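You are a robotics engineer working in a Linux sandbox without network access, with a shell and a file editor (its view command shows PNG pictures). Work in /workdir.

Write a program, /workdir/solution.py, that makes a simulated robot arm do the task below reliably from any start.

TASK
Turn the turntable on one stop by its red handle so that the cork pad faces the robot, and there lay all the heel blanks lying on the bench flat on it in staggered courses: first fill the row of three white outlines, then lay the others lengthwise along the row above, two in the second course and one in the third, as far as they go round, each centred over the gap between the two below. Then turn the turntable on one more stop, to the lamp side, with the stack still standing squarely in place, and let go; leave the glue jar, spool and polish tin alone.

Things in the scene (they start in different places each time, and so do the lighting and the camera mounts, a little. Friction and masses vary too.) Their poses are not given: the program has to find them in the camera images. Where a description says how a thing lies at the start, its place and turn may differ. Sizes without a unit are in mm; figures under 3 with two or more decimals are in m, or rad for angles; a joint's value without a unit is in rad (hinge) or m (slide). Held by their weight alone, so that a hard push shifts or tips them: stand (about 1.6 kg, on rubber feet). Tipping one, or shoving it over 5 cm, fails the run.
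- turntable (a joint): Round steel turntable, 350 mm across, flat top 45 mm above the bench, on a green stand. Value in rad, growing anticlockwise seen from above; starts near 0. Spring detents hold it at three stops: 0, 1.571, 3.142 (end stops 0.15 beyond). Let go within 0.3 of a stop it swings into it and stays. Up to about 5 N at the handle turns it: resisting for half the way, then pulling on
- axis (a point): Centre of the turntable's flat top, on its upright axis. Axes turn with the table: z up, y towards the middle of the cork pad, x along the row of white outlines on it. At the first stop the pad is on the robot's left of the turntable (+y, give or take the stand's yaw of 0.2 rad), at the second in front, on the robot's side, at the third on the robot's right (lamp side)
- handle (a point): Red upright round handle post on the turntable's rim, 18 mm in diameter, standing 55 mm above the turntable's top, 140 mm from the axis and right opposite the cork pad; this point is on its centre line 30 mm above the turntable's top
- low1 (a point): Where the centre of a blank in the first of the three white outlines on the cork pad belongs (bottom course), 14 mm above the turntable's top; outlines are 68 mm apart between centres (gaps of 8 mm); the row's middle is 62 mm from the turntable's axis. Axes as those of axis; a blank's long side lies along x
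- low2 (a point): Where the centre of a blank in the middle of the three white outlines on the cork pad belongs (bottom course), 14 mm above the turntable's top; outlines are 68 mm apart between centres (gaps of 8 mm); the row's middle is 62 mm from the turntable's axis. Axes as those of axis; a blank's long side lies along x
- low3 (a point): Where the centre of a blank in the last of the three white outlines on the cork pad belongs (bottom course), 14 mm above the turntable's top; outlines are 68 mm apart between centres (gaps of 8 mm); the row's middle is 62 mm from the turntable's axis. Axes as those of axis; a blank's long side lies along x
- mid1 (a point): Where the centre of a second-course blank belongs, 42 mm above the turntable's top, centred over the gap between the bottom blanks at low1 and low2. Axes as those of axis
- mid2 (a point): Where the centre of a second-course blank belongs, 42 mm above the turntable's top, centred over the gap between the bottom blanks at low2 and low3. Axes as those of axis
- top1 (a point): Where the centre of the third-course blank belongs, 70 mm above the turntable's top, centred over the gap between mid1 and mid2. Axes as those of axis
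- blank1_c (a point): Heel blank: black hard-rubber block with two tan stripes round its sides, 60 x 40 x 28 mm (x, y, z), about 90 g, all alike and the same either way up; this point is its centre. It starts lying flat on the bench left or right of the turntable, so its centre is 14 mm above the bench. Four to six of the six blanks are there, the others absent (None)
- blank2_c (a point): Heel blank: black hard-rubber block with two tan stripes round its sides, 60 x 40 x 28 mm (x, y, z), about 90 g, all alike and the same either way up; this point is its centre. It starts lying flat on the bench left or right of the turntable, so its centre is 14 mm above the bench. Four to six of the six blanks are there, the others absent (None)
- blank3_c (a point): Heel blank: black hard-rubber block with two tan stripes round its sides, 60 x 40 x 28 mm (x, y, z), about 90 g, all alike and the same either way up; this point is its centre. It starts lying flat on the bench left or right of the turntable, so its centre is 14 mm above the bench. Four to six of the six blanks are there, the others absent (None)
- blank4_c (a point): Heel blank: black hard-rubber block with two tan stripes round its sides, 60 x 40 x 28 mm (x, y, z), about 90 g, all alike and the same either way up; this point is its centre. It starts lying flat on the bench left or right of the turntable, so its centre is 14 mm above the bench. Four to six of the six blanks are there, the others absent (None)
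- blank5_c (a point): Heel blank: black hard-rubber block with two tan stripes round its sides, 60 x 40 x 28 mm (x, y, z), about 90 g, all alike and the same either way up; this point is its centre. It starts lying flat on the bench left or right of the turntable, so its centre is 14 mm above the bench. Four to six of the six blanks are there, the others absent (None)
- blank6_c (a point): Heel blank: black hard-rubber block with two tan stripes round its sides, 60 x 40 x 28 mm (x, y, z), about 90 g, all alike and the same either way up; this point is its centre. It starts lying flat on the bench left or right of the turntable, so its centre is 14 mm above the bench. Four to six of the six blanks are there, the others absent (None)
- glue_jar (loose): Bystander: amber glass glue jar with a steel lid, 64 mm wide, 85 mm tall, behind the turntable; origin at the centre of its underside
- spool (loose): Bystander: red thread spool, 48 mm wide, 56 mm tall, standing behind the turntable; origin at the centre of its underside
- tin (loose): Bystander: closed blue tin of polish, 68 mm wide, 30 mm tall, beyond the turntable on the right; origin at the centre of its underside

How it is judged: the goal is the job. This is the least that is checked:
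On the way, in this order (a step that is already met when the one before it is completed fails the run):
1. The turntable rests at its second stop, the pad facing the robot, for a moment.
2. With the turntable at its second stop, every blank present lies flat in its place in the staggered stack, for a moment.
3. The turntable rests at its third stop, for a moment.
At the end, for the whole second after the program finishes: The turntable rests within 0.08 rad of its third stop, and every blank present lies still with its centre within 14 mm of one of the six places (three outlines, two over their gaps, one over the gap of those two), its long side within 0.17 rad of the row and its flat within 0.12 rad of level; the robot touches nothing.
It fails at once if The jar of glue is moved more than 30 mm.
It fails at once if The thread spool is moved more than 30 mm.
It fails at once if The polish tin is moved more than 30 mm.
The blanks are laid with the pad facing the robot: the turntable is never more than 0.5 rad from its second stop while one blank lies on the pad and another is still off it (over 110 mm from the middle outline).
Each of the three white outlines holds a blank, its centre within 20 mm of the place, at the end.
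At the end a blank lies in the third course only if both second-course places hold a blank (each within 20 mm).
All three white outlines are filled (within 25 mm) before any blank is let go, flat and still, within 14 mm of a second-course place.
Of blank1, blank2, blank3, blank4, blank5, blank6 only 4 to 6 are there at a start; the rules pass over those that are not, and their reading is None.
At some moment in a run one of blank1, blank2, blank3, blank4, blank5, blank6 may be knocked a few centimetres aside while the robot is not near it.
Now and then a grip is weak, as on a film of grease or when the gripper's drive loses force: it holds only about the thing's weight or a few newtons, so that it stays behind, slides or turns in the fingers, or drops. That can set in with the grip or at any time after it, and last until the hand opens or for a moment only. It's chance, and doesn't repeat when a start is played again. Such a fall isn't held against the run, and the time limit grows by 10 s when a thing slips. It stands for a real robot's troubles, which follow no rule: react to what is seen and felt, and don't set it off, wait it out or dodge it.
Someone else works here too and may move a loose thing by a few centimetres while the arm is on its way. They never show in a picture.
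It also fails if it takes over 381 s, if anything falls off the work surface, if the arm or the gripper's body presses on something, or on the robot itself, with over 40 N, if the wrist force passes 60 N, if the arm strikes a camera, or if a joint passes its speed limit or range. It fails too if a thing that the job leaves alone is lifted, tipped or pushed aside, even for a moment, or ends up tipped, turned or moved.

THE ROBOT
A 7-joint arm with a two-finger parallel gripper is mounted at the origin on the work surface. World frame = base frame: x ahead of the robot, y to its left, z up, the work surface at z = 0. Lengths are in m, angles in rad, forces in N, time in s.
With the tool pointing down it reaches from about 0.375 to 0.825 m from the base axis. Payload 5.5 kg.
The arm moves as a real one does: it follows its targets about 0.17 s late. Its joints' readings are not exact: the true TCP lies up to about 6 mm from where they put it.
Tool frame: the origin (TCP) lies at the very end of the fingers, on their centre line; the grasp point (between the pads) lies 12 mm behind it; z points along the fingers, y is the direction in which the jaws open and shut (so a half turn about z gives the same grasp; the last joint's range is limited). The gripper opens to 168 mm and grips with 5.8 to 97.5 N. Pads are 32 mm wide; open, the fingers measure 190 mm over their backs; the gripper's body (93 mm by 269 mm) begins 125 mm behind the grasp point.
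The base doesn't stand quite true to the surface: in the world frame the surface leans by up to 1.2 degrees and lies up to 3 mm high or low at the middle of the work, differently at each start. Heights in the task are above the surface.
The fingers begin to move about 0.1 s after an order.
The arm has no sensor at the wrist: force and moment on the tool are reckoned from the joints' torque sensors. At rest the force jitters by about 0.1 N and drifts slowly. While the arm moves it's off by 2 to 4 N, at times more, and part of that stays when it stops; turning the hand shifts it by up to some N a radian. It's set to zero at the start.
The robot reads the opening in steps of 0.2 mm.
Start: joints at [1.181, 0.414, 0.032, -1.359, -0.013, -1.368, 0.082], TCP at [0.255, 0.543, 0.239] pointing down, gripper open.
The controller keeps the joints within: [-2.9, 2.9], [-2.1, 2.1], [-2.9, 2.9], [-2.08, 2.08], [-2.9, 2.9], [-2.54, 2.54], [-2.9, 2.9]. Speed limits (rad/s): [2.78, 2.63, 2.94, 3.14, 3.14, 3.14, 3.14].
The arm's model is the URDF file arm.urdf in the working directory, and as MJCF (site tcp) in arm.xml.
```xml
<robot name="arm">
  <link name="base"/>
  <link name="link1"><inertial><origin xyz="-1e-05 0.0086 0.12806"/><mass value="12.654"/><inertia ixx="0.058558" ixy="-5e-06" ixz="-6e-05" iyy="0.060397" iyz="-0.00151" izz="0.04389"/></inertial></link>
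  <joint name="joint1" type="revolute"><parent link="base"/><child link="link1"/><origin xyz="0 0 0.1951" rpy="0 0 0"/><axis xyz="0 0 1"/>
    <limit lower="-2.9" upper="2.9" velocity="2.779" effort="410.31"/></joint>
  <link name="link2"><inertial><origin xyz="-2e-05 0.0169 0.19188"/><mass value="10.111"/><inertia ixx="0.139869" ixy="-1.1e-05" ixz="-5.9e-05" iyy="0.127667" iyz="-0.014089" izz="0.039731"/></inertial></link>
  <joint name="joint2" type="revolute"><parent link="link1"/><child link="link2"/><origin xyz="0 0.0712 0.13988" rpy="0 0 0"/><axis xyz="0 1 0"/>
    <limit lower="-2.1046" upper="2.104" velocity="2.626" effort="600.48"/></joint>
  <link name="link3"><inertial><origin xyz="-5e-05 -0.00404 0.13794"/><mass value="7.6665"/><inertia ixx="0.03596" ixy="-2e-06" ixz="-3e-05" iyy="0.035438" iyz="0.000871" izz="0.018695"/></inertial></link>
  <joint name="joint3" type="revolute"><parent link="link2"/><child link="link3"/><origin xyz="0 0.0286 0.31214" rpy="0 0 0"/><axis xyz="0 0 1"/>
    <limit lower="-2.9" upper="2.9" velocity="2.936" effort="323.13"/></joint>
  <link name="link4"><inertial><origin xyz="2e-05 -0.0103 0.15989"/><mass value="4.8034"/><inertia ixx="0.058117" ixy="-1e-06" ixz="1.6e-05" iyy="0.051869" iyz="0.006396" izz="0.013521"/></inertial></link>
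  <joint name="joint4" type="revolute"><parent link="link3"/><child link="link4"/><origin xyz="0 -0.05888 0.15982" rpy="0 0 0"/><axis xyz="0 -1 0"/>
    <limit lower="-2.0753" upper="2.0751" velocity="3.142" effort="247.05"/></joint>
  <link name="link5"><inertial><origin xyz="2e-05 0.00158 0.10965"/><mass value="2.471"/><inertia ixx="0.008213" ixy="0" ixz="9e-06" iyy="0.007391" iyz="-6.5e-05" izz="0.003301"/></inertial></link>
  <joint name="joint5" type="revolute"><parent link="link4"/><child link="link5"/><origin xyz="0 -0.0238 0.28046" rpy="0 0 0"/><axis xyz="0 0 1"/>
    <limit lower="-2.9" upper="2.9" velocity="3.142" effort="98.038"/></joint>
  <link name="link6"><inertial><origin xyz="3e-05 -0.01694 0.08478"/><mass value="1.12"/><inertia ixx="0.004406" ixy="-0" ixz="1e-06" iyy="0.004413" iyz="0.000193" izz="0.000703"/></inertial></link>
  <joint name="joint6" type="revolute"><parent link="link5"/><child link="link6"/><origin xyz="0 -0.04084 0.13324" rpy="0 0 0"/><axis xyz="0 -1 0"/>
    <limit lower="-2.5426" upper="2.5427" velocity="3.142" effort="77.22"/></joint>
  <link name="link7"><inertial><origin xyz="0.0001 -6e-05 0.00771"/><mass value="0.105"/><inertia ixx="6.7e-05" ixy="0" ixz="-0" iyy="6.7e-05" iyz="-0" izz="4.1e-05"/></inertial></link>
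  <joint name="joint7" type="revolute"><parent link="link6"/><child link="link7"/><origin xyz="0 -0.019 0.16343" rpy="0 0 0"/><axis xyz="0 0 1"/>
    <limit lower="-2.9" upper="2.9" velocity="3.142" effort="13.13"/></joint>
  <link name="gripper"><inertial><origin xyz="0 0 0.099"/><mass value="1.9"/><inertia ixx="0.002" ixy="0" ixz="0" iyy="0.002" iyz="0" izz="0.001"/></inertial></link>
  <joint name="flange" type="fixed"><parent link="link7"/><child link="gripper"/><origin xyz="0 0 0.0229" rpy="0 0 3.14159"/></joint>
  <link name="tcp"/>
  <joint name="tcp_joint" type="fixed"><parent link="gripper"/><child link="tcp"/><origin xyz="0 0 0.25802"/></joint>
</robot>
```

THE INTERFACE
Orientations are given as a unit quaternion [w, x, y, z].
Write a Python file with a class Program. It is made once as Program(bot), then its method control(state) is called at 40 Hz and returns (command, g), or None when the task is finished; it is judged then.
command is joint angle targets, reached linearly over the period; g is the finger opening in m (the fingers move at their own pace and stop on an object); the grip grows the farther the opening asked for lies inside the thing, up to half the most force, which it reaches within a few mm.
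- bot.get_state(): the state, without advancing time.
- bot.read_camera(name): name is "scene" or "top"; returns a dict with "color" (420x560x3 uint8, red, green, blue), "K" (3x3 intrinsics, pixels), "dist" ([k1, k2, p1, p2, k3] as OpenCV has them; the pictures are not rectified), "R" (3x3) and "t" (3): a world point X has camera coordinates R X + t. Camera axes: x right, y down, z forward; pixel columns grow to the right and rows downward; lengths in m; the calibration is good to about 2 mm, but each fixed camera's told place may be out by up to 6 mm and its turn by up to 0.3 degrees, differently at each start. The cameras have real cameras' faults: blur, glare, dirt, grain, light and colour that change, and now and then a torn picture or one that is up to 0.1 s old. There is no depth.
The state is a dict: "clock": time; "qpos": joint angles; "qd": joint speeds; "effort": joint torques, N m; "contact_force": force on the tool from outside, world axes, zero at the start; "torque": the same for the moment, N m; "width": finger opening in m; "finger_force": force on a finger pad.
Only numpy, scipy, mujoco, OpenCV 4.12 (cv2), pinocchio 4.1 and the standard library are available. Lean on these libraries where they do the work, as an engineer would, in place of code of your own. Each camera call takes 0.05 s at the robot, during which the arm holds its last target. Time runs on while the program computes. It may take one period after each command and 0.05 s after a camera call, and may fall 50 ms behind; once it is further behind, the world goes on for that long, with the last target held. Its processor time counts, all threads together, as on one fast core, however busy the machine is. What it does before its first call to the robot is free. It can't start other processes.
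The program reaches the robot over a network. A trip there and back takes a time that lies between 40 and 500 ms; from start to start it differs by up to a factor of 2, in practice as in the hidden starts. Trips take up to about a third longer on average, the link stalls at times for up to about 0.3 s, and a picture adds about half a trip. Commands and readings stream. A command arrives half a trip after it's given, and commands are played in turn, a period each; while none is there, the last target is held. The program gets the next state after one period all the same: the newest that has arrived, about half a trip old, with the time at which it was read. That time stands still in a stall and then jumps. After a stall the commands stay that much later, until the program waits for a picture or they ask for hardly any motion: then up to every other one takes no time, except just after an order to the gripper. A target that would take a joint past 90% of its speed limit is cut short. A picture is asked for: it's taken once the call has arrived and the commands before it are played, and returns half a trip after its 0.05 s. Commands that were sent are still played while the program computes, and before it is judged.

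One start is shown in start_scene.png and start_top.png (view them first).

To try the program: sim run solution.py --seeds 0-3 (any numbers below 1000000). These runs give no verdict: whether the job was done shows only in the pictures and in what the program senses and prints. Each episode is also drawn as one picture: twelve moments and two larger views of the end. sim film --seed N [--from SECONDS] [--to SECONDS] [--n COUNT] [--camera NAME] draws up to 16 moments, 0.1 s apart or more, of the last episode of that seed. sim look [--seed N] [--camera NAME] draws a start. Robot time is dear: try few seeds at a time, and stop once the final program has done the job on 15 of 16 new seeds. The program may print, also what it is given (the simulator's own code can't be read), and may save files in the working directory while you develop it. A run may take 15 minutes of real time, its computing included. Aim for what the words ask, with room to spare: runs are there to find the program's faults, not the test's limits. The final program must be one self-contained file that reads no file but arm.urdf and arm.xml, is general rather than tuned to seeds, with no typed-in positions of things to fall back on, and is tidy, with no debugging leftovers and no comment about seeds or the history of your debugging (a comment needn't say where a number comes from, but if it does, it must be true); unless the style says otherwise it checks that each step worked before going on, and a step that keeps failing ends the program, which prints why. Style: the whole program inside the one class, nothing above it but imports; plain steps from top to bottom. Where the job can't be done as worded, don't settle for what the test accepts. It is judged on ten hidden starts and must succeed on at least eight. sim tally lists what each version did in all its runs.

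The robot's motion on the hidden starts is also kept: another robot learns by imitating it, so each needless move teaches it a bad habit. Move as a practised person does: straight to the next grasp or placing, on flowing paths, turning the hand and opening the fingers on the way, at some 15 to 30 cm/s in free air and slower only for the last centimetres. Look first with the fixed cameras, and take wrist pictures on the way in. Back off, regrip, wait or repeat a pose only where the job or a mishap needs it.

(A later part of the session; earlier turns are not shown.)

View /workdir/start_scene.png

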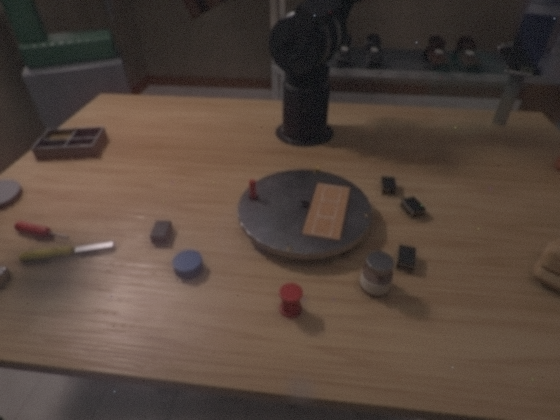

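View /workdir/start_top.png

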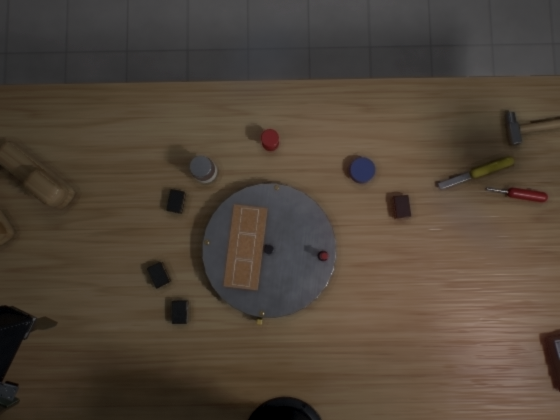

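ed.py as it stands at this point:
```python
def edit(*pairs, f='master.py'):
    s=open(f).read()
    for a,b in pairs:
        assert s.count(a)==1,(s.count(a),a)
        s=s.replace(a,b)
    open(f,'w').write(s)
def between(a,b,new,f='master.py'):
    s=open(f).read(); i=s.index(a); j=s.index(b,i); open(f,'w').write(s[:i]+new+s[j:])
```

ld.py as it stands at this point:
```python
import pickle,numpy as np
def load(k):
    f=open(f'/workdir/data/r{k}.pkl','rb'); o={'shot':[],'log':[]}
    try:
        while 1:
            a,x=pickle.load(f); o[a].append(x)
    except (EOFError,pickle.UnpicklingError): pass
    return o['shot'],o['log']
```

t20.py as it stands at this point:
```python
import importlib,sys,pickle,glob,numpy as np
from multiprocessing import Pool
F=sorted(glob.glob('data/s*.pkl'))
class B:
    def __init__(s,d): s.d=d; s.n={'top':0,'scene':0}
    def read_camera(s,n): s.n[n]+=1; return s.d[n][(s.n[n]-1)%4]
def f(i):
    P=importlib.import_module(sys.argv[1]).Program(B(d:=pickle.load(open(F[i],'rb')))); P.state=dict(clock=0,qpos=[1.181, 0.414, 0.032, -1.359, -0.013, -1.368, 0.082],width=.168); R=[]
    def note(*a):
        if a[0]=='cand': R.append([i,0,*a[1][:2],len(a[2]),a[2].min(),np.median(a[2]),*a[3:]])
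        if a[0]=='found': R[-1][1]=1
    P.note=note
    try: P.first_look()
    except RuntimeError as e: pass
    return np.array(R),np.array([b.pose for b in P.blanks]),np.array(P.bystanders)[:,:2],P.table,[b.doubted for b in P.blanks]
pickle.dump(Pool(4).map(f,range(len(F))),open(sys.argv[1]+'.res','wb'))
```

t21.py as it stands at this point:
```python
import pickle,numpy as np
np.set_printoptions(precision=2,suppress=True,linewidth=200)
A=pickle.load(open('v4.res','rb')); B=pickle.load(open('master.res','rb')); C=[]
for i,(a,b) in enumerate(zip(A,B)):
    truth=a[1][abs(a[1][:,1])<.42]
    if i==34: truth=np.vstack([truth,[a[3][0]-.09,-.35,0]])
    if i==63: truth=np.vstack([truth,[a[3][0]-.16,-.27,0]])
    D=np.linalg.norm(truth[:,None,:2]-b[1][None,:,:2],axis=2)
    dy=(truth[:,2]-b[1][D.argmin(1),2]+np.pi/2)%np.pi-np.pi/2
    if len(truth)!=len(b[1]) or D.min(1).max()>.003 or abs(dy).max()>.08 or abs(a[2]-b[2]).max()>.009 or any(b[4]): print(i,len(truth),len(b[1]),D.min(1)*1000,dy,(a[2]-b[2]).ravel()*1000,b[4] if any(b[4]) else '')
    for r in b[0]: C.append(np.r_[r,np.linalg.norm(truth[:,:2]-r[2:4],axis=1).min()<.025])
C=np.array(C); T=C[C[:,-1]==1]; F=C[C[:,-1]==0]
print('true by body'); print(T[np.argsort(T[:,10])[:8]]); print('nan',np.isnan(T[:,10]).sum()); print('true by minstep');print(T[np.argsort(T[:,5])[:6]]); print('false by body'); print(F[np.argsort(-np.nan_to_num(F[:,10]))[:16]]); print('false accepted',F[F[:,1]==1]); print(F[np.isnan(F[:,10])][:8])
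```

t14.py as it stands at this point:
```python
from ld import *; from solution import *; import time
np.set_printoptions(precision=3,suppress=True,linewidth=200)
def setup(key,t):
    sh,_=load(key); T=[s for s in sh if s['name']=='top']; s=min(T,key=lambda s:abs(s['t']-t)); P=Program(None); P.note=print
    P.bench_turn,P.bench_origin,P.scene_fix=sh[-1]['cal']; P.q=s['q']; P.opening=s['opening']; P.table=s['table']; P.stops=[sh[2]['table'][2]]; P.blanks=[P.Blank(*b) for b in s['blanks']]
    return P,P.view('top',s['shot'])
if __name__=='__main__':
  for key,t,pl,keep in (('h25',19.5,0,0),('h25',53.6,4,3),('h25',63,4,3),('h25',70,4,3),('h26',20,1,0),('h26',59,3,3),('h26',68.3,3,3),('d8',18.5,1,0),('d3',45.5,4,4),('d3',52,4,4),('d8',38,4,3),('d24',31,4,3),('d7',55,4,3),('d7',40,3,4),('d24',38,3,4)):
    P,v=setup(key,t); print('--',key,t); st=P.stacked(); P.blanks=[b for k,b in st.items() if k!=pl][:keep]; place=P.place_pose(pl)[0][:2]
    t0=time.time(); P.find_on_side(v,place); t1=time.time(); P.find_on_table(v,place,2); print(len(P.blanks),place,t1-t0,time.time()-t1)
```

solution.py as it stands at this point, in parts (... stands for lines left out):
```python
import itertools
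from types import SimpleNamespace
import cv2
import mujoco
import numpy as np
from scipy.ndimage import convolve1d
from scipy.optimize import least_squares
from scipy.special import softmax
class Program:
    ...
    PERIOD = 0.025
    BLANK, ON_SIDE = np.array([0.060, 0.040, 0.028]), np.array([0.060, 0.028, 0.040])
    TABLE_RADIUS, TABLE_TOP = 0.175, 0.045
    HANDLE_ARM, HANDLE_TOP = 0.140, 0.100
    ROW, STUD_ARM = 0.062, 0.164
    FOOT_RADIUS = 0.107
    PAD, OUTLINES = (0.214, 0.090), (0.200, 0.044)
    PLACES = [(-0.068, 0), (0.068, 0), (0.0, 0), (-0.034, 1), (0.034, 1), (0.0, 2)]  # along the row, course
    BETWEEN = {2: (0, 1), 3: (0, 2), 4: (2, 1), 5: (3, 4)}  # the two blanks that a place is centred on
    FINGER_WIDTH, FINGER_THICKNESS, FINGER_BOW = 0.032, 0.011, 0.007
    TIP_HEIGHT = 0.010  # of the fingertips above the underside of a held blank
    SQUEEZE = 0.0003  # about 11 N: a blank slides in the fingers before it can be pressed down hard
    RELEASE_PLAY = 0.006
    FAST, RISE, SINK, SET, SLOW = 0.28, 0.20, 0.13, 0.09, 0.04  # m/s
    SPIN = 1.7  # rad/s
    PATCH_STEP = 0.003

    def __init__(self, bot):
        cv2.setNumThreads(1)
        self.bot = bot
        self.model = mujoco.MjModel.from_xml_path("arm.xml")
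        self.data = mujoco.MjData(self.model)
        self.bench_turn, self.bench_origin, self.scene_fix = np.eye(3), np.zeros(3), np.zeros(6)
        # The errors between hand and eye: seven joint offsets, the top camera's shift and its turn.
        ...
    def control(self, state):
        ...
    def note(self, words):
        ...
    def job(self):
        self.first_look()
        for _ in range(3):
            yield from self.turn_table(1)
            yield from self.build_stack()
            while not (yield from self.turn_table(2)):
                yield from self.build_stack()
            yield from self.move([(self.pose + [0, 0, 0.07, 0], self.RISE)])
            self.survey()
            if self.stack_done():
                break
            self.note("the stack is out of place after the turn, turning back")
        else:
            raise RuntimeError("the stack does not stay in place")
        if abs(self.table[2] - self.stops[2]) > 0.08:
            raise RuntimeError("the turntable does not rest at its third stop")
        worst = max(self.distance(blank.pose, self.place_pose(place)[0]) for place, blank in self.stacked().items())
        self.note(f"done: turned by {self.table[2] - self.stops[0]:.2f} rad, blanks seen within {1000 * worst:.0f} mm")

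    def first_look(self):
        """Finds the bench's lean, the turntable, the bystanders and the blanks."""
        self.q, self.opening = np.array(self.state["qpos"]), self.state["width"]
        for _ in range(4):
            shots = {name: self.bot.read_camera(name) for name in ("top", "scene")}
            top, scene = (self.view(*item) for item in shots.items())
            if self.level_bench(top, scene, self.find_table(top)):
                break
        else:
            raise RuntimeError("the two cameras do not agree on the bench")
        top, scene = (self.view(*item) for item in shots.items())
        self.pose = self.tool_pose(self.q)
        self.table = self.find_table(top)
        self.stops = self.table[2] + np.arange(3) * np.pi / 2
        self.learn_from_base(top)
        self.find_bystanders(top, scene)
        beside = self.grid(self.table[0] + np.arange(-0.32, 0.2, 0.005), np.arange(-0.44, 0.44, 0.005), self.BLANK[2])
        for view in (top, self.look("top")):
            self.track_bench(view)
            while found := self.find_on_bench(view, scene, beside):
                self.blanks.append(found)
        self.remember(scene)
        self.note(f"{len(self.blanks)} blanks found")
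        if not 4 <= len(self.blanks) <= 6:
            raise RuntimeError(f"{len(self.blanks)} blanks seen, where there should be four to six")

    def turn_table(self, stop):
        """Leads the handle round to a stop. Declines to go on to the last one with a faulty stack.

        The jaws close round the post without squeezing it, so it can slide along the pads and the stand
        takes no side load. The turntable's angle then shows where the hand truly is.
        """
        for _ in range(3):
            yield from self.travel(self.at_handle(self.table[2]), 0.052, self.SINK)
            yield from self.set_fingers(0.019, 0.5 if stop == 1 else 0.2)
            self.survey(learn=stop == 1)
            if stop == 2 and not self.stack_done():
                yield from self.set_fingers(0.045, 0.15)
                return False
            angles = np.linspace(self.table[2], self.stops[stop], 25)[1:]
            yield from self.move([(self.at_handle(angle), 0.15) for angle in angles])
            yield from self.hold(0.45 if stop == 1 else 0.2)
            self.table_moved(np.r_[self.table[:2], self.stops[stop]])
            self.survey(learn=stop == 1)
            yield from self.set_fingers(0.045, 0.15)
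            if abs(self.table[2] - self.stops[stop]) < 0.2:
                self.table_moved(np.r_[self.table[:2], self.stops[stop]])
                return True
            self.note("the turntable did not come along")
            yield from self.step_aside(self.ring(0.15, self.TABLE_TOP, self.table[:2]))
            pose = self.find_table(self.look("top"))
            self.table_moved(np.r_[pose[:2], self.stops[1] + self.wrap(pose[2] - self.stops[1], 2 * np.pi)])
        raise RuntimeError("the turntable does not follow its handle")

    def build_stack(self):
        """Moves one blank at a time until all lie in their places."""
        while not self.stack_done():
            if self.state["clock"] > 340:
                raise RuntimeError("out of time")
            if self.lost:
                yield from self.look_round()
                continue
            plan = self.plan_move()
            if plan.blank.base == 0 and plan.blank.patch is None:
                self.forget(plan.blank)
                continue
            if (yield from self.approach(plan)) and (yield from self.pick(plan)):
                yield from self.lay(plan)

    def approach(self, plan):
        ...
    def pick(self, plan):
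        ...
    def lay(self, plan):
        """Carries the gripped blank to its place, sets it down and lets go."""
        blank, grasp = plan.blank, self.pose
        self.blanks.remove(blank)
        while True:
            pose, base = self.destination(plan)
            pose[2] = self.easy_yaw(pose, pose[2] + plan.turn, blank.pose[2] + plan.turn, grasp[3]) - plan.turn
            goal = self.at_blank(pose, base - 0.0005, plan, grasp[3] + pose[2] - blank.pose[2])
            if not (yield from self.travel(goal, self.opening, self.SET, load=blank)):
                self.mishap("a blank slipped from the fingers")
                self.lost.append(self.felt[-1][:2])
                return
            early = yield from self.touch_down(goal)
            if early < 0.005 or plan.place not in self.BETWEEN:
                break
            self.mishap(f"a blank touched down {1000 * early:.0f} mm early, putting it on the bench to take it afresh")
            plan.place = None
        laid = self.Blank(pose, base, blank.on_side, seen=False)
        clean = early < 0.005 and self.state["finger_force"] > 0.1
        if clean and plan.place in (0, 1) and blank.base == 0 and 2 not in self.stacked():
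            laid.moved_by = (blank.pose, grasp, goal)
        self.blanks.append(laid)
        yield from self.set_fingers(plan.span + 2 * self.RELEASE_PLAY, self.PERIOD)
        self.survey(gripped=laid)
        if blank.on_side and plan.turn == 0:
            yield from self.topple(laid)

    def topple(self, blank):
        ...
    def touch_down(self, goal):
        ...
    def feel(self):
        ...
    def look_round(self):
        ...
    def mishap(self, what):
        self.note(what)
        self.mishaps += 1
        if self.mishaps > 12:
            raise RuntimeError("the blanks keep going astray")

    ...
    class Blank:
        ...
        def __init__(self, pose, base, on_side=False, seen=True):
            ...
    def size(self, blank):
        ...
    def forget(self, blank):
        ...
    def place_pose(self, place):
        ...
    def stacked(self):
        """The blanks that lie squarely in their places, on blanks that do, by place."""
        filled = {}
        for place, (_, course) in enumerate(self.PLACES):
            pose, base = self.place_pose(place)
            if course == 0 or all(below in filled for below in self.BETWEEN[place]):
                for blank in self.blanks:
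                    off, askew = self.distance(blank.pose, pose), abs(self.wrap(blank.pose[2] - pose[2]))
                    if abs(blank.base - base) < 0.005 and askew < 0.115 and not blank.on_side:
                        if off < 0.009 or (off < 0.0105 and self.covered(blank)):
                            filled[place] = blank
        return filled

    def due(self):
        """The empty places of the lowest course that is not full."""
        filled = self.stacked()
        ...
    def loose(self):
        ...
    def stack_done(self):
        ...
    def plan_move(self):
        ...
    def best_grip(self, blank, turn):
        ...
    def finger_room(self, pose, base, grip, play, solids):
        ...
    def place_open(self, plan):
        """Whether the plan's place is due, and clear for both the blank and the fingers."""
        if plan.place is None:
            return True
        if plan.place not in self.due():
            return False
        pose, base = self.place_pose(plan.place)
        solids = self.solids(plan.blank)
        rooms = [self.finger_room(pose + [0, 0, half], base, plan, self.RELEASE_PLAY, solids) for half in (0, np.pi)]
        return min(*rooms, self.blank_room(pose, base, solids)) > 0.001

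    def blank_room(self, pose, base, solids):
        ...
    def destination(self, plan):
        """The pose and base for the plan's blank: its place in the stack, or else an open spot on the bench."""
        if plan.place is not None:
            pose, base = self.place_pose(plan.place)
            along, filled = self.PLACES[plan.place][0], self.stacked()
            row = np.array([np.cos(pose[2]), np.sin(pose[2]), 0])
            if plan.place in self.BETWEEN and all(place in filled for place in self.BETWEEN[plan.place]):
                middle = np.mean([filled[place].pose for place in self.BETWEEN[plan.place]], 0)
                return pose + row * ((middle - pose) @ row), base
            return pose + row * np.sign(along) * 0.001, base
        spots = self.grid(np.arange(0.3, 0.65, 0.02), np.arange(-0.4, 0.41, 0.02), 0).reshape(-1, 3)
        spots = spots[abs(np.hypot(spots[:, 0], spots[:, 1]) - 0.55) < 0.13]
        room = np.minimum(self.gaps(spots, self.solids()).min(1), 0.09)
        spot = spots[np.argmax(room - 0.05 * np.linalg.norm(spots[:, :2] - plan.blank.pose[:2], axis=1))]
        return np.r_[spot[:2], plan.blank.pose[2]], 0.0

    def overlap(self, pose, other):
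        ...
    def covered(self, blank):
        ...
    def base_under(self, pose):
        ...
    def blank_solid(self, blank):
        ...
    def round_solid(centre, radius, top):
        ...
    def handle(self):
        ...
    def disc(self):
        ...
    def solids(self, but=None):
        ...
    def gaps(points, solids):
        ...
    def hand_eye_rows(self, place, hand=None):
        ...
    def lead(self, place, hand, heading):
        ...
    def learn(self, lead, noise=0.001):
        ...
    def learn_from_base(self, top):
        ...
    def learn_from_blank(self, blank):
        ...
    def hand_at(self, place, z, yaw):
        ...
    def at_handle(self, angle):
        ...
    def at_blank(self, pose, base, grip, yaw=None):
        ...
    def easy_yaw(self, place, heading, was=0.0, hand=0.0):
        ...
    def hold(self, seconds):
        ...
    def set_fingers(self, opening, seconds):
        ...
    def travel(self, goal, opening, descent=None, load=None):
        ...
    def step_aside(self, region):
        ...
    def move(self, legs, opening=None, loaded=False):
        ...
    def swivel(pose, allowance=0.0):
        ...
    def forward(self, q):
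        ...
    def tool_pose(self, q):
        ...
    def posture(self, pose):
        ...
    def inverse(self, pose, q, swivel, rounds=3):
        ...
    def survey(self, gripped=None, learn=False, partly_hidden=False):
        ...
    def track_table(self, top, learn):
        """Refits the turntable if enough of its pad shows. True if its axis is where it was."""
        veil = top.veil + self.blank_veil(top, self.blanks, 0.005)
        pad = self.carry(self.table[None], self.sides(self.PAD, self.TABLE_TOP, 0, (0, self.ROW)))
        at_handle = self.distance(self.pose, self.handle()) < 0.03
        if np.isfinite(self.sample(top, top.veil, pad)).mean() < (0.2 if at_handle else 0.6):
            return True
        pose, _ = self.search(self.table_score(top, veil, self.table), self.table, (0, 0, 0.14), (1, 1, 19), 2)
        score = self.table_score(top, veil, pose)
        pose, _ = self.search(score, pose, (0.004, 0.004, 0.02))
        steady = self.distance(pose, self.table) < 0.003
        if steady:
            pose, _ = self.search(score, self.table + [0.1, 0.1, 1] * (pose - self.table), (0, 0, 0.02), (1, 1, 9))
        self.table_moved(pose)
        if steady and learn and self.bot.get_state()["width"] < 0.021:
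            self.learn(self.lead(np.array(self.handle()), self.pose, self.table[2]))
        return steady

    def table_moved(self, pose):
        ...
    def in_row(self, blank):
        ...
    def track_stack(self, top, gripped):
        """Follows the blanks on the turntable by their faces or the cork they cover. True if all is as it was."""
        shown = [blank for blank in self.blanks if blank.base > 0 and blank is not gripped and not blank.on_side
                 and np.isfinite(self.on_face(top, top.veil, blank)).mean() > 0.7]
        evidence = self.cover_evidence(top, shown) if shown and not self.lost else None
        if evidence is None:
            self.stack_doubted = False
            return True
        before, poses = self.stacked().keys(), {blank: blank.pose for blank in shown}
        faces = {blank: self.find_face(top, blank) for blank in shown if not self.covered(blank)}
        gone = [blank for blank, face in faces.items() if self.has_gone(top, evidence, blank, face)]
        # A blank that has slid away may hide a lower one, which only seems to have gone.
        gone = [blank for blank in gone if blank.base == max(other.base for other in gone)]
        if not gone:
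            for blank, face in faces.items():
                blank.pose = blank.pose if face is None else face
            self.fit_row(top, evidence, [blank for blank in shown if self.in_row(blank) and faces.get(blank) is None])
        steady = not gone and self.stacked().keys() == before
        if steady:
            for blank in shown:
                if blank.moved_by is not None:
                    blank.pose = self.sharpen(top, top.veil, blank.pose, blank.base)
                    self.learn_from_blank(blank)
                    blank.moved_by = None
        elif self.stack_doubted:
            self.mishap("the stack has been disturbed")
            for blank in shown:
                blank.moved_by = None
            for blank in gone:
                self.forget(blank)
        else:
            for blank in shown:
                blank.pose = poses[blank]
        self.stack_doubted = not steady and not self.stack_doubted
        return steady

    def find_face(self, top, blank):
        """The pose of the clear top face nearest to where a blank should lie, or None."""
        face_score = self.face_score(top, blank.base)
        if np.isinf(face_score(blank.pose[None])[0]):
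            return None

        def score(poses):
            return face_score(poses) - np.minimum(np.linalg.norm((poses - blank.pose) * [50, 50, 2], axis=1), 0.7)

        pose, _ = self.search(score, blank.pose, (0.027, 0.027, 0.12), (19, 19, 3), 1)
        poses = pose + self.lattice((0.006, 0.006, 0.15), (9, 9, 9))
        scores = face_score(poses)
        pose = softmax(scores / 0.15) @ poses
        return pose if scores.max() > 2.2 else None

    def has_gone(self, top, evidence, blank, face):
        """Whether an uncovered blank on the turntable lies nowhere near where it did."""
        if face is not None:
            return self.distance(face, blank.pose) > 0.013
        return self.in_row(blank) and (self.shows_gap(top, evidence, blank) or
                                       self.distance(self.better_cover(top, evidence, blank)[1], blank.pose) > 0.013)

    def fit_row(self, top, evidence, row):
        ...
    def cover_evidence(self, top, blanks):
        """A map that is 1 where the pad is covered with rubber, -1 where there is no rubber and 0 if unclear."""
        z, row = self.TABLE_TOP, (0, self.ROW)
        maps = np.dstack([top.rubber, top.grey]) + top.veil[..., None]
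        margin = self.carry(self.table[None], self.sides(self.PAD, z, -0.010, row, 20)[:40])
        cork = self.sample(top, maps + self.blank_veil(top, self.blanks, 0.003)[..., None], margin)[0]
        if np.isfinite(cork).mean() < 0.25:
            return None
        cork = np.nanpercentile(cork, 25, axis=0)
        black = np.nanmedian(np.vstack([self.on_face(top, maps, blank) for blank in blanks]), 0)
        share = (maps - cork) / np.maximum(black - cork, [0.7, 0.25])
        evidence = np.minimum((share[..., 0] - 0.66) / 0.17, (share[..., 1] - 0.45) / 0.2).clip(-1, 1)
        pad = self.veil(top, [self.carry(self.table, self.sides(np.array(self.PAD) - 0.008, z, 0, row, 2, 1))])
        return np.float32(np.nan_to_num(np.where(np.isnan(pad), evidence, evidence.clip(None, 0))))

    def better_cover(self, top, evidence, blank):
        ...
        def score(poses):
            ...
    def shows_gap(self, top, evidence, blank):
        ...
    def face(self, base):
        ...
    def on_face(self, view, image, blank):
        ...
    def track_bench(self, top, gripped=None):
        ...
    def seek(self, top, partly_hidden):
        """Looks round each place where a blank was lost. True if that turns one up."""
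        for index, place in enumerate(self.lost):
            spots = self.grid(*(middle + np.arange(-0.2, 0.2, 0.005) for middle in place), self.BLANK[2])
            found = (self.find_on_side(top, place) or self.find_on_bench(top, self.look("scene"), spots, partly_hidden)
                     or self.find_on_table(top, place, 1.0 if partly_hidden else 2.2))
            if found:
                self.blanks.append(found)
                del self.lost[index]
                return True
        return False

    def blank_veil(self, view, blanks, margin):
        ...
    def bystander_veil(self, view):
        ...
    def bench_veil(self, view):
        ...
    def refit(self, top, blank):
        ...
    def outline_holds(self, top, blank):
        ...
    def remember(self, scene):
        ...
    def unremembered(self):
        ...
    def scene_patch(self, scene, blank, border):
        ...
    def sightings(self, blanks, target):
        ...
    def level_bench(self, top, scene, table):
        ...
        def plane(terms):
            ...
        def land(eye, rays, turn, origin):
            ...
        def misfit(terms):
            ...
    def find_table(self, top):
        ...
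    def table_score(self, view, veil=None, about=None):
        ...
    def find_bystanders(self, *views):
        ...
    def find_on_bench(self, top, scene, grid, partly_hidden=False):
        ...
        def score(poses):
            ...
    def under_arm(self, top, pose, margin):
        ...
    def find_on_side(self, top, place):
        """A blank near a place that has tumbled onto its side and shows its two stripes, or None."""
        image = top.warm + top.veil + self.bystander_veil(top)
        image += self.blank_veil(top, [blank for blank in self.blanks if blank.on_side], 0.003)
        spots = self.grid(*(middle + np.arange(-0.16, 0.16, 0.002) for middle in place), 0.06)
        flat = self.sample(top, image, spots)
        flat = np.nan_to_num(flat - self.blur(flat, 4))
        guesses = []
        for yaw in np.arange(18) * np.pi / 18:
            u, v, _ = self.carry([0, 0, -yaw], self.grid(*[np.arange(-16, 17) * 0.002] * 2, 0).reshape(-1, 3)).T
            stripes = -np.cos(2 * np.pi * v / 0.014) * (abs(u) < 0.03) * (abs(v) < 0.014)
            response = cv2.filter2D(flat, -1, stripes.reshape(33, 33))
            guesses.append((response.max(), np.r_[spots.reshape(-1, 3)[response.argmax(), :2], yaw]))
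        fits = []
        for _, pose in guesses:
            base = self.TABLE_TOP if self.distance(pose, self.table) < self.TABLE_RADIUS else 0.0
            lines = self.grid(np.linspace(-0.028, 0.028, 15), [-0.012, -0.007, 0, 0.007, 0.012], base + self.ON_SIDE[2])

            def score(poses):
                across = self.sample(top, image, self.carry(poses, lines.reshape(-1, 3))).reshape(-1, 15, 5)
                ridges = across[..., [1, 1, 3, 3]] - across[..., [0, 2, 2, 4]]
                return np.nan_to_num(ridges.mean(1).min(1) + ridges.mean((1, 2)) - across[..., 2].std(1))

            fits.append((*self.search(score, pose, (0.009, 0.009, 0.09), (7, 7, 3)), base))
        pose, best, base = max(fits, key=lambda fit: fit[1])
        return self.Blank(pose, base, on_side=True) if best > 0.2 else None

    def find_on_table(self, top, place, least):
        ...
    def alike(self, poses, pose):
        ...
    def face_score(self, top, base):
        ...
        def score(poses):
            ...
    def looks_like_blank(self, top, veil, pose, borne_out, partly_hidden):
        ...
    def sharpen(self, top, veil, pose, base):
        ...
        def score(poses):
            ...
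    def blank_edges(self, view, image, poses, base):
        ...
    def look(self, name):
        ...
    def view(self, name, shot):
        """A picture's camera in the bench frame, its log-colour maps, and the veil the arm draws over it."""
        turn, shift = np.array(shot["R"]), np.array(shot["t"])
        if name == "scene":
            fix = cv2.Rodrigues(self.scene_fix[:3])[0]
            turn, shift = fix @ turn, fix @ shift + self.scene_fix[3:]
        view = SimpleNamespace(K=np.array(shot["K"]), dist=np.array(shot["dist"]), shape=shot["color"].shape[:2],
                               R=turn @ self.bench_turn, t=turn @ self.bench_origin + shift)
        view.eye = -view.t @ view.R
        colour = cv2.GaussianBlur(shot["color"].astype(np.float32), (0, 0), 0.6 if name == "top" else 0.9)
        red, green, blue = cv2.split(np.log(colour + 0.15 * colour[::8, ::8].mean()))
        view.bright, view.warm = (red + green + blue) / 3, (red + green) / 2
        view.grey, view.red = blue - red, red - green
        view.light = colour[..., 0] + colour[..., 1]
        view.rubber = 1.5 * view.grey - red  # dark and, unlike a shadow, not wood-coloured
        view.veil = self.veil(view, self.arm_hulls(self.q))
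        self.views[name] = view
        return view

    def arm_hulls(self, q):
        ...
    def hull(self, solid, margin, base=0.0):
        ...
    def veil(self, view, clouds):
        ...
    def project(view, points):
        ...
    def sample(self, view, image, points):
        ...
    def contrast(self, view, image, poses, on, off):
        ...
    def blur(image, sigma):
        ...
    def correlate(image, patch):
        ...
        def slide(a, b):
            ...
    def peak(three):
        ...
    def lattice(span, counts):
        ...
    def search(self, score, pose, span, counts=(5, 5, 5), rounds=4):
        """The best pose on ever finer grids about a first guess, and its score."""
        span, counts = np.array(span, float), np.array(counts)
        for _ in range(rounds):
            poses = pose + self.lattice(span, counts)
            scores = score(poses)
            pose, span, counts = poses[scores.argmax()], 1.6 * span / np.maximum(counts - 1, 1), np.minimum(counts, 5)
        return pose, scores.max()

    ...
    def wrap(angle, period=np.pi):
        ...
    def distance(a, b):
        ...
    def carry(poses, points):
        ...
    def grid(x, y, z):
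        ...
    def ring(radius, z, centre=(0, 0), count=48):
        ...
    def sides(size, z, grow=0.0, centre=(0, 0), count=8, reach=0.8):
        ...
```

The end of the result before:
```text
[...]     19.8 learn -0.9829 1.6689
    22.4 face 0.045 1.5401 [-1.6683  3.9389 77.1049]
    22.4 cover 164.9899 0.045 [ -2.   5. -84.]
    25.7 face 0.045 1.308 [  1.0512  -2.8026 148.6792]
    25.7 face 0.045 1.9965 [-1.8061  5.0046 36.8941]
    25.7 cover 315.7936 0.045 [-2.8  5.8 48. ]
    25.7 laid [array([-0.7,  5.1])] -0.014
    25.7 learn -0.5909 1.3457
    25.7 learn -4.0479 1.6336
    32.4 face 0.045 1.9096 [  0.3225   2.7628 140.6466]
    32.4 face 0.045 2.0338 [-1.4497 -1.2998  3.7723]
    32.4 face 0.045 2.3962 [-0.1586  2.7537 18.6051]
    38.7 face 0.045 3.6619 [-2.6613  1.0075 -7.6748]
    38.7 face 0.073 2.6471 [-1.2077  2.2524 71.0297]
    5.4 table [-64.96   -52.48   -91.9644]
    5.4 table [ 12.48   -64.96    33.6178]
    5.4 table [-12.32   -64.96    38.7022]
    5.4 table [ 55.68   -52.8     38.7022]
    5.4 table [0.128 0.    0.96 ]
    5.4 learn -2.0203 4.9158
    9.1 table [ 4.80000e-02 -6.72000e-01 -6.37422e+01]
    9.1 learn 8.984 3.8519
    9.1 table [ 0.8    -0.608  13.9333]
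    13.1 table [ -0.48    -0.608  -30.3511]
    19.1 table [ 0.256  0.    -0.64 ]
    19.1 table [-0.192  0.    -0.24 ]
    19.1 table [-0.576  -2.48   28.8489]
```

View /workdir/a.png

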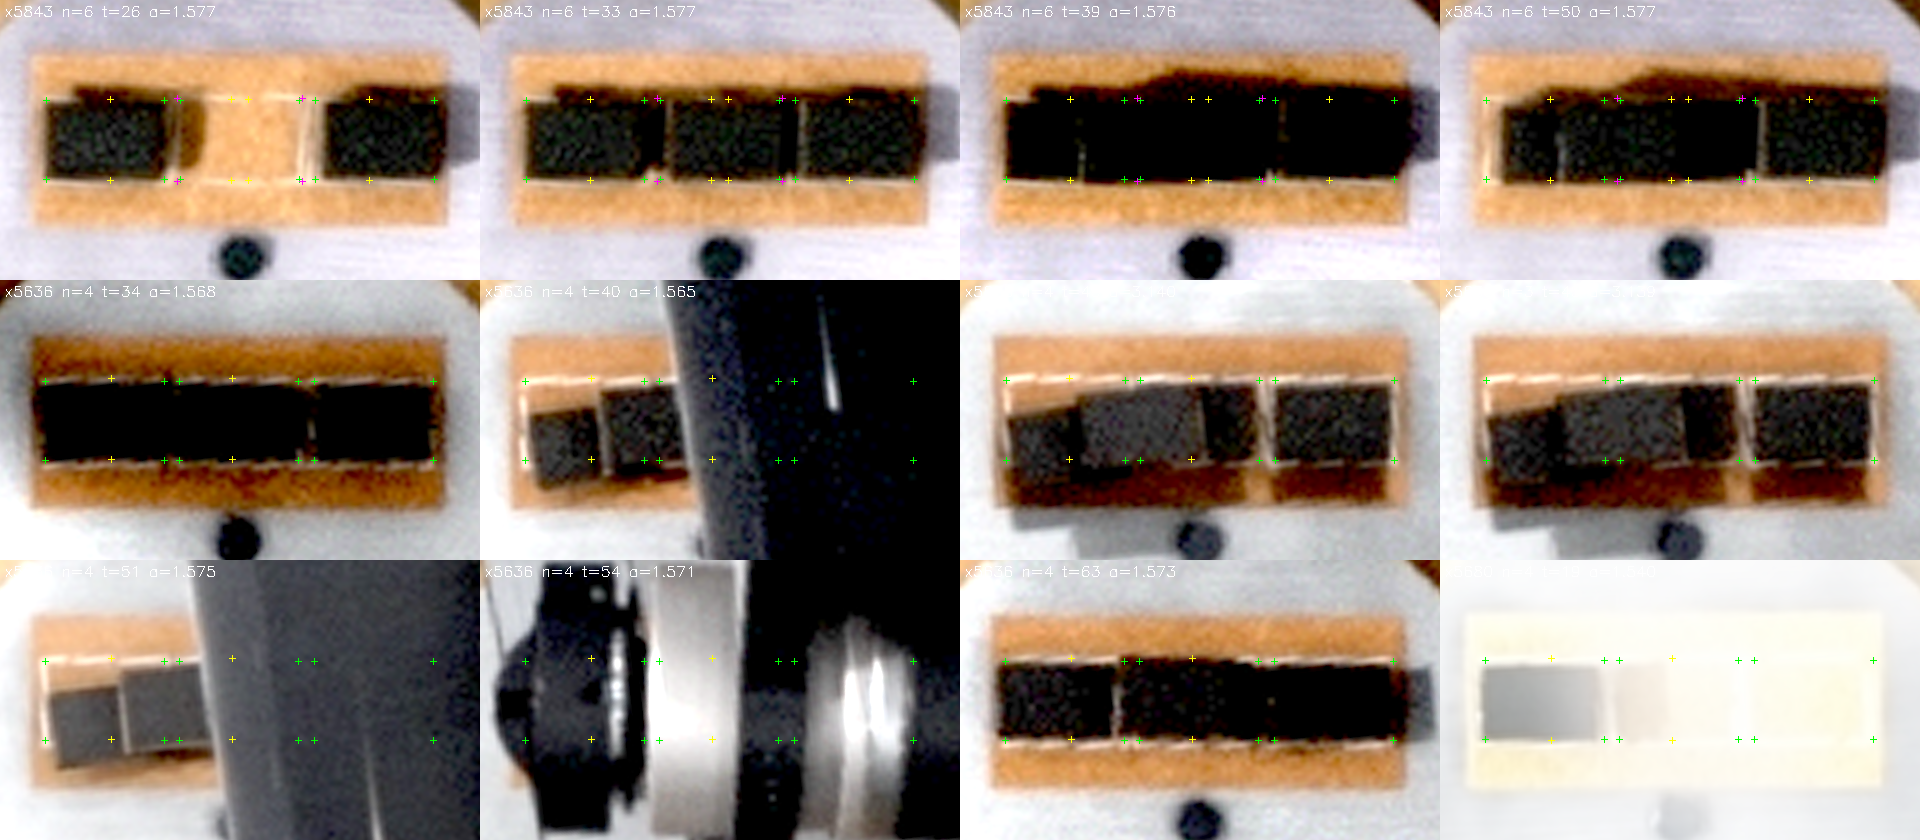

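```bash
cd /workdir && cp master.py v5.py && cat > e8.py <<'E'
from ed import *
edit(("""        red, green, blue = cv2.split(np.log(colour + 0.15 * colour[::8, ::8].mean()))
""","""        mean, darkest = colour[::4, ::4].mean(), np.percentile(colour[::4, ::4], 0.3)
        red, green, blue = cv2.split(np.log(colour + float(max(0.15 * mean, 0.4 * mean - 2 * darkest))))
"""),
("""        image = top.warm + top.veil + self.bystander_veil(top)
""","""        image = top.light / top.light.mean() + top.veil + self.bystander_veil(top)
"""),
# faces
("""        return pose if scores.max() > 2.2 else None
""","""        return pose, scores.max()
"""),
("""        if np.isinf(face_score(blank.pose[None])[0]):
            return None
""","""        if np.isinf(face_score(blank.pose[None])[0]):
            return blank.pose, 0
"""),
('''"""The pose of the clear top face nearest to where a blank should lie, or None."""''','''"""The pose of the top face nearest to where a blank should lie, and how clear it is."""'''),
("self.has_gone(top, evidence, blank, face)]","self.has_gone(top, evidence, blank, *face)]"),
("""            for blank, face in faces.items():
                blank.pose = blank.pose if face is None else face
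            self.fit_row(top, evidence, [blank for blank in shown if self.in_row(blank) and faces.get(blank) is None])
""","""            clear = {blank: pose for blank, (pose, score) in faces.items() if score > self.CLEAR_FACE}
            for blank, pose in clear.items():
                blank.pose = pose
            self.fit_row(top, evidence, [blank for blank in shown if self.in_row(blank) and blank not in clear])
"""),
("""    def has_gone(self, top, evidence, blank, face):""","""    def has_gone(self, top, evidence, blank, face, score):"""),
("""        if face is not None:
            return self.distance(face, blank.pose) > 0.013
""","""        near = self.distance(face, blank.pose) < 0.013
        if score > (self.FAINT_FACE if near else self.CLEAR_FACE):
            return not near
"""),
("    PATCH_STEP = 0.003\n","    PATCH_STEP = 0.003\n    FAINT_FACE, CLEAR_FACE = 1.4, 2.2  # face scores; a perfect one is 4\n"),
("self.find_on_table(top, place, 1.0 if partly_hidden else 2.2))","self.find_on_table(top, place, 1.0 if partly_hidden else self.CLEAR_FACE))"),
# evidence
("""        pad = self.veil(top, [self.carry(self.table, self.sides(np.array(self.PAD) - 0.008""","""        evidence[evidence > 0] *= 0.5  # a deep shadow can pass for rubber
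        steel = np.nanmedian(self.sample(top, maps, self.ring(0.15, z, self.table)[None])[0], 0)
        evidence *= steel[1] - cork[1] > 0.3  # else the pad is washed out
        pad = self.veil(top, [self.carry(self.table, self.sides(np.array(self.PAD) - 0.008"""),
("A map that is 1 where the pad is covered with rubber, -1 where there is no rubber and 0 if unclear.","A map that is positive where the pad is covered with rubber, negative where it is not and 0 if unclear."),
# places
("""        pose, base = self.place_pose(plan.place)
        solids = self.solids(plan.blank)
""","""        pose, base = self.destination(plan)
        solids = self.solids(plan.blank)
"""),
("min(*rooms, self.blank_room(pose, base, solids)) > 0.001","min(rooms) > 0.001 and self.blank_room(pose, base, solids) > 0"),
("""                            filled[place] = blank
        return filled
""","""                            filled[place] = blank
        if filled.keys() == {0, 1} and self.distance(filled[0].pose, filled[1].pose) < 0.126:
            # They leave no room for the middle one, so the worse of them has to be laid again.
            del filled[max(filled, key=lambda place: self.distance(filled[place].pose, self.place_pose(place)[0]))]
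        return filled
"""),
("""            if (yield from self.approach(plan)) and""","""            if plan.place is None:
                self.mishap("a blank has to be put down on the open bench first")
            if (yield from self.approach(plan)) and"""),
("if self.mishaps > 12:","if self.mishaps > 20:"),
)
between("        if plan.place is not None:\n            pose, base = self.place_pose(plan.place)\n            along, filled","        spots = self.grid(np.arange(0.3, 0.65",'''        if plan.place is not None:
            pose, base = self.place_pose(plan.place)
            row, filled = np.array([np.cos(pose[2]), np.sin(pose[2]), 0]), self.stacked()
            offsets = {place: (blank.pose - pose) @ row for place, blank in filled.items()}
            shift = np.sign(self.PLACES[plan.place][0]) * 0.001
            if plan.place in self.BETWEEN and all(place in filled for place in self.BETWEEN[plan.place]):
                shift = np.mean([offsets[place] for place in self.BETWEEN[plan.place]])
            beside = [offsets[place] for place in filled if filled[place].base == base and abs(offsets[place]) < 0.1]
            if len(beside) == 1:
                shift -= np.sign(beside[0]) * max(0, self.BLANK[0] + 0.005 - abs(beside[0] - shift))
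            return pose + row * shift, base
''')
between("        pose, _ = self.search(self.table_score(top, veil, self.table), self.table, (0, 0, 0.14)","        steady = self.distance(pose, self.table) < 0.003",'''        rim = [self.ring(self.TABLE_RADIUS + grow, self.TABLE_TOP) for grow in (-0.003, 0.003)]
        shifted, _ = self.search(lambda poses: np.nansum(self.contrast(top, top.grey + veil, poses, *rim), 1),
                                 self.table, (0.048, 0.048, 0), (25, 25, 1), 2)
        pose, best = self.fit_angle(top, veil, self.table, 0.14)
        if self.distance(shifted, self.table) > 0.006:
            other, score = self.fit_angle(top, veil, shifted, 0.35)
            pose = other if score > 1.2 * best else pose
        score = self.table_score(top, veil, pose)
        pose, _ = self.search(score, pose, (0.004, 0.004, 0.02))
''')
edit(("""        if steady and learn and self.bot""","""        if steady and learn and self.distance(self.pose, self.handle()) < 0.015 and self.bot"""),
("""        if steady and learn and self.distance(self.pose, self.handle()) < 0.015 and self.bot.get_state()["width"] < 0.021:
            self.learn(self.lead(np.array(self.handle()), self.pose, self.table[2]))
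        return steady
""","""        if steady and learn and self.holds_handle() and self.bot.get_state()["width"] < 0.021:
            self.learn(self.lead(np.array(self.handle()), self.pose, self.table[2]))
        return steady

    def fit_angle(self, top, veil, pose, reach):
        score = self.table_score(top, veil, pose)
        return self.search(lambda poses: score(poses) - 2 * abs(poses[:, 2] - pose[2]), pose, (0, 0, reach),
                           (1, 1, 2 * round(reach / 0.015) + 1), 2)

    def holds_handle(self):
        return self.distance(self.pose, self.handle()) < 0.015
"""),
("""        for _ in range(3):
            yield from self.travel(self.at_handle(self.table[2]), 0.052, self.SINK)
            yield from self.set_fingers(0.019, 0.5 if stop == 1 else 0.2)
            self.survey(learn=stop == 1)
""","""        for _ in range(4):
            # The stand may be moved while the arm first comes in, so the jaws are then kept well apart.
            grasp, opening = self.at_handle(self.table[2]), 0.110 if stop == 1 else 0.052
            yield from self.travel(grasp, opening, self.SINK)
            yield from self.set_fingers(0.019, 0.8 if stop == 1 else 0.2)
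            self.survey(learn=stop == 1)
            if not self.holds_handle():
                self.note("the handle is not where it was")
                yield from self.set_fingers(0.045, 0.15)
                continue
"""))
E
python e8.py; sed -i 's/from ld import \*; from solution import/from ld import *; from master import/' t14.py
cat > t25.py <<'E'
from t14 import *; from multiprocessing import Pool
def f(a):
    key,t,pl=a; P,v=setup(key,t); R=[]; P.note=lambda *a:R.append(a[1]); P.blanks=[b for b in P.blanks if not b.on_side]; P.find_on_side(v,P.place_pose(pl)[0][:2]); return '%s@%d %.2f'%(key,t,R[0])
print(Pool(4).map(f,[('h25',53.6,4),('h25',63,4),('h26',20,1),('h26',59,3),('g5655',46.5,3),('g5625',50.5,3),('g5955',56.5,3)]))
print(Pool(4).map(f,[('x5636',t,3) for t in (33.5,42.5,45.3,63)]+[('x5843',t,3) for t in (26,39,50,83)]+[('d8',38,4),('d3',45.5,4),('d24',31,4),('d7',55,4),('x5680',19,1),('g5955',69,3),('g5625',59,3)]))
def g(key):
    sh,_=load(key); R=[];M=[]
    for s in [s for s in sh if s['name']=='top' and 15<s['t']<70]:
        P,v=setup(key,s['t']); P.note=lambda *a:0
        R+=['%.1f'%P.find_face(v,b)[1] for b in P.stacked().values() if not P.covered(b) and P.find_face(v,b)[1]]
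        m=np.dstack([v.rubber,v.grey])+v.veil[...,None]; c=P.sample(v,m+P.blank_veil(v,P.blanks,.003)[...,None],P.carry(P.table[None],P.sides(P.PAD,.045,-.01,(0,.062),20)[:40]))[0]
        if np.isfinite(c).mean()>.25: M.append(np.nanmedian(P.sample(v,m,P.ring(.15,.045,P.table)[None])[0],0)[1]-np.nanpercentile(c,25,axis=0)[1])
    return key+' cork %.2f %.2f  '%(min(M),max(M))+' '.join(R)
print('\n'.join(Pool(4).map(g,['d8','x5843','x5636','x5680','d24','g5955','0.5593','0.5805'])))
E
python t25.py; python t20.py master; python t21.py | head -12
```

```text
['h25@53 0.59', 'h25@63 0.62', 'h26@20 0.36', 'h26@59 0.46', 'g5655@46 0.25', 'g5625@50 0.48', 'g5955@56 0.31']
['x5636@33 0.12', 'x5636@42 0.10', 'x5636@45 0.09', 'x5636@63 0.12', 'x5843@26 0.17', 'x5843@39 0.22', 'x5843@50 0.17', 'x5843@83 0.21', 'd8@38 0.10', 'd3@45 0.05', 'd24@31 0.08', 'd7@55 0.03', 'x5680@19 0.04', 'g5955@69 0.10', 'g5625@59 0.10']
d8 cork 0.70 1.14  -3.0 -3.3 2.6 2.7 3.6 3.7 2.9 2.9 2.4 3.5 2.7 2.3 1.8 2.5 1.7 2.5
x5843 cork 0.69 1.03  3.1 2.8 2.7 3.1 3.0 3.0 3.2 3.4 2.4 3.1 2.2 3.2 2.2 3.5 2.4 3.6 2.5 3.3 2.2 3.5 2.4 3.0 2.5 3.5 2.6 3.5 2.8 3.5 2.2 3.0 2.5 3.5 2.5 3.4 2.4 3.4 2.4 3.4 2.5 3.1 2.3
x5636 cork 0.74 1.01  3.4 2.7 3.0 2.8 3.5 2.5 2.8 2.4 2.7 2.2 2.6 2.2 2.7 2.5 2.8 2.5 3.1 2.4 3.0 2.5 2.5 2.8 2.5 2.5
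x5680 cork 0.02 0.38  2.2 2.1 2.2 1.6 1.6 1.9 1.9 0.6 1.8 2.3 2.3 1.8 2.1 1.7 2.4 2.2 1.2 1.1 -3.2 2.0 1.9 -0.9 2.2 2.1 1.4 2.2 2.1 1.6 2.2 0.4
d24 cork 0.46 0.55  2.9 3.2 3.0 3.1 2.8 2.6 2.9 3.2 2.3 2.6 2.4 2.5
g5955 cork 0.45 0.66  3.1 2.9 3.0 3.2 3.1 3.2 3.2 3.2 3.1 3.1 2.8 2.9 3.1 2.9 3.1 3.0 3.1 3.1 3.0 3.0 2.5 3.1 2.8 2.2 3.1 3.0
0.5593 cork 0.38 0.43  3.2 3.2 3.4 2.7 3.1 2.9 2.8 3.2 2.9 2.8 2.8 3.0 2.9
0.5805 cork 0.43 0.54  2.9 3.0 3.3 3.0 2.9 3.1 2.7 2.6 2.7 2.6
4 4 4 [0.22 0.13 0.21 0.27] [ 0.    0.    0.03 -0.01] [  0.   0. -12.   0.   4.   0.] 
34 4 4 [0.44 0.05 0.23 2.33] [-0.   -0.    0.01  0.35] [-4.  0. -4.  0.  4.  0.] 
35 6 6 [ 0.08  0.06  0.15  0.05  0.15 23.83] [ 0.   -0.01 -0.   -0.    0.    0.09] [-0.04  4.   -4.04 -4.   -0.04  4.  ] 
40 4 4 [0.08 0.26 0.11 0.05] [ 0.    0.    0.   -0.01] [ -0.17   0.    -8.17   4.   -12.17  -8.  ] 
49 5 5 [0.16 0.06 0.05 0.13 0.21] [-0.01  0.01  0.    0.   -0.  ] [ -3.85   0.   -11.85  -4.     0.15   0.  ] 
52 4 4 [0.12 0.09 0.17 0.15] [ 0.01 -0.01  0.01 -0.02] [  -4.    0.   -4.    0.  160. -620.] 
58 4 4 [ 0.15  0.15  0.46 23.33] [ 0.01  0.01 -0.   -0.04] [-0.08  0.   -4.08  0.   -0.08  0.  ] 
63 4 4 [ 0.16  0.36  0.08 10.28] [-0.01  0.01 -0.01  0.18] [ 0.  0. -4.  0.  0.  0.] 
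true by body
[[12.    1.    0.48 -0.26  4.    0.71  1.16  0.28  0.69  0.09  0.    1.  ]
 [12.    1.    0.37 -0.3   4.    0.77  0.97  0.3   0.43  0.09  0.    1.  ]
 [60.    1.    0.62 -0.28  4.    0.77  1.21  0.36  0.6   0.1   0.    1.  ]
```

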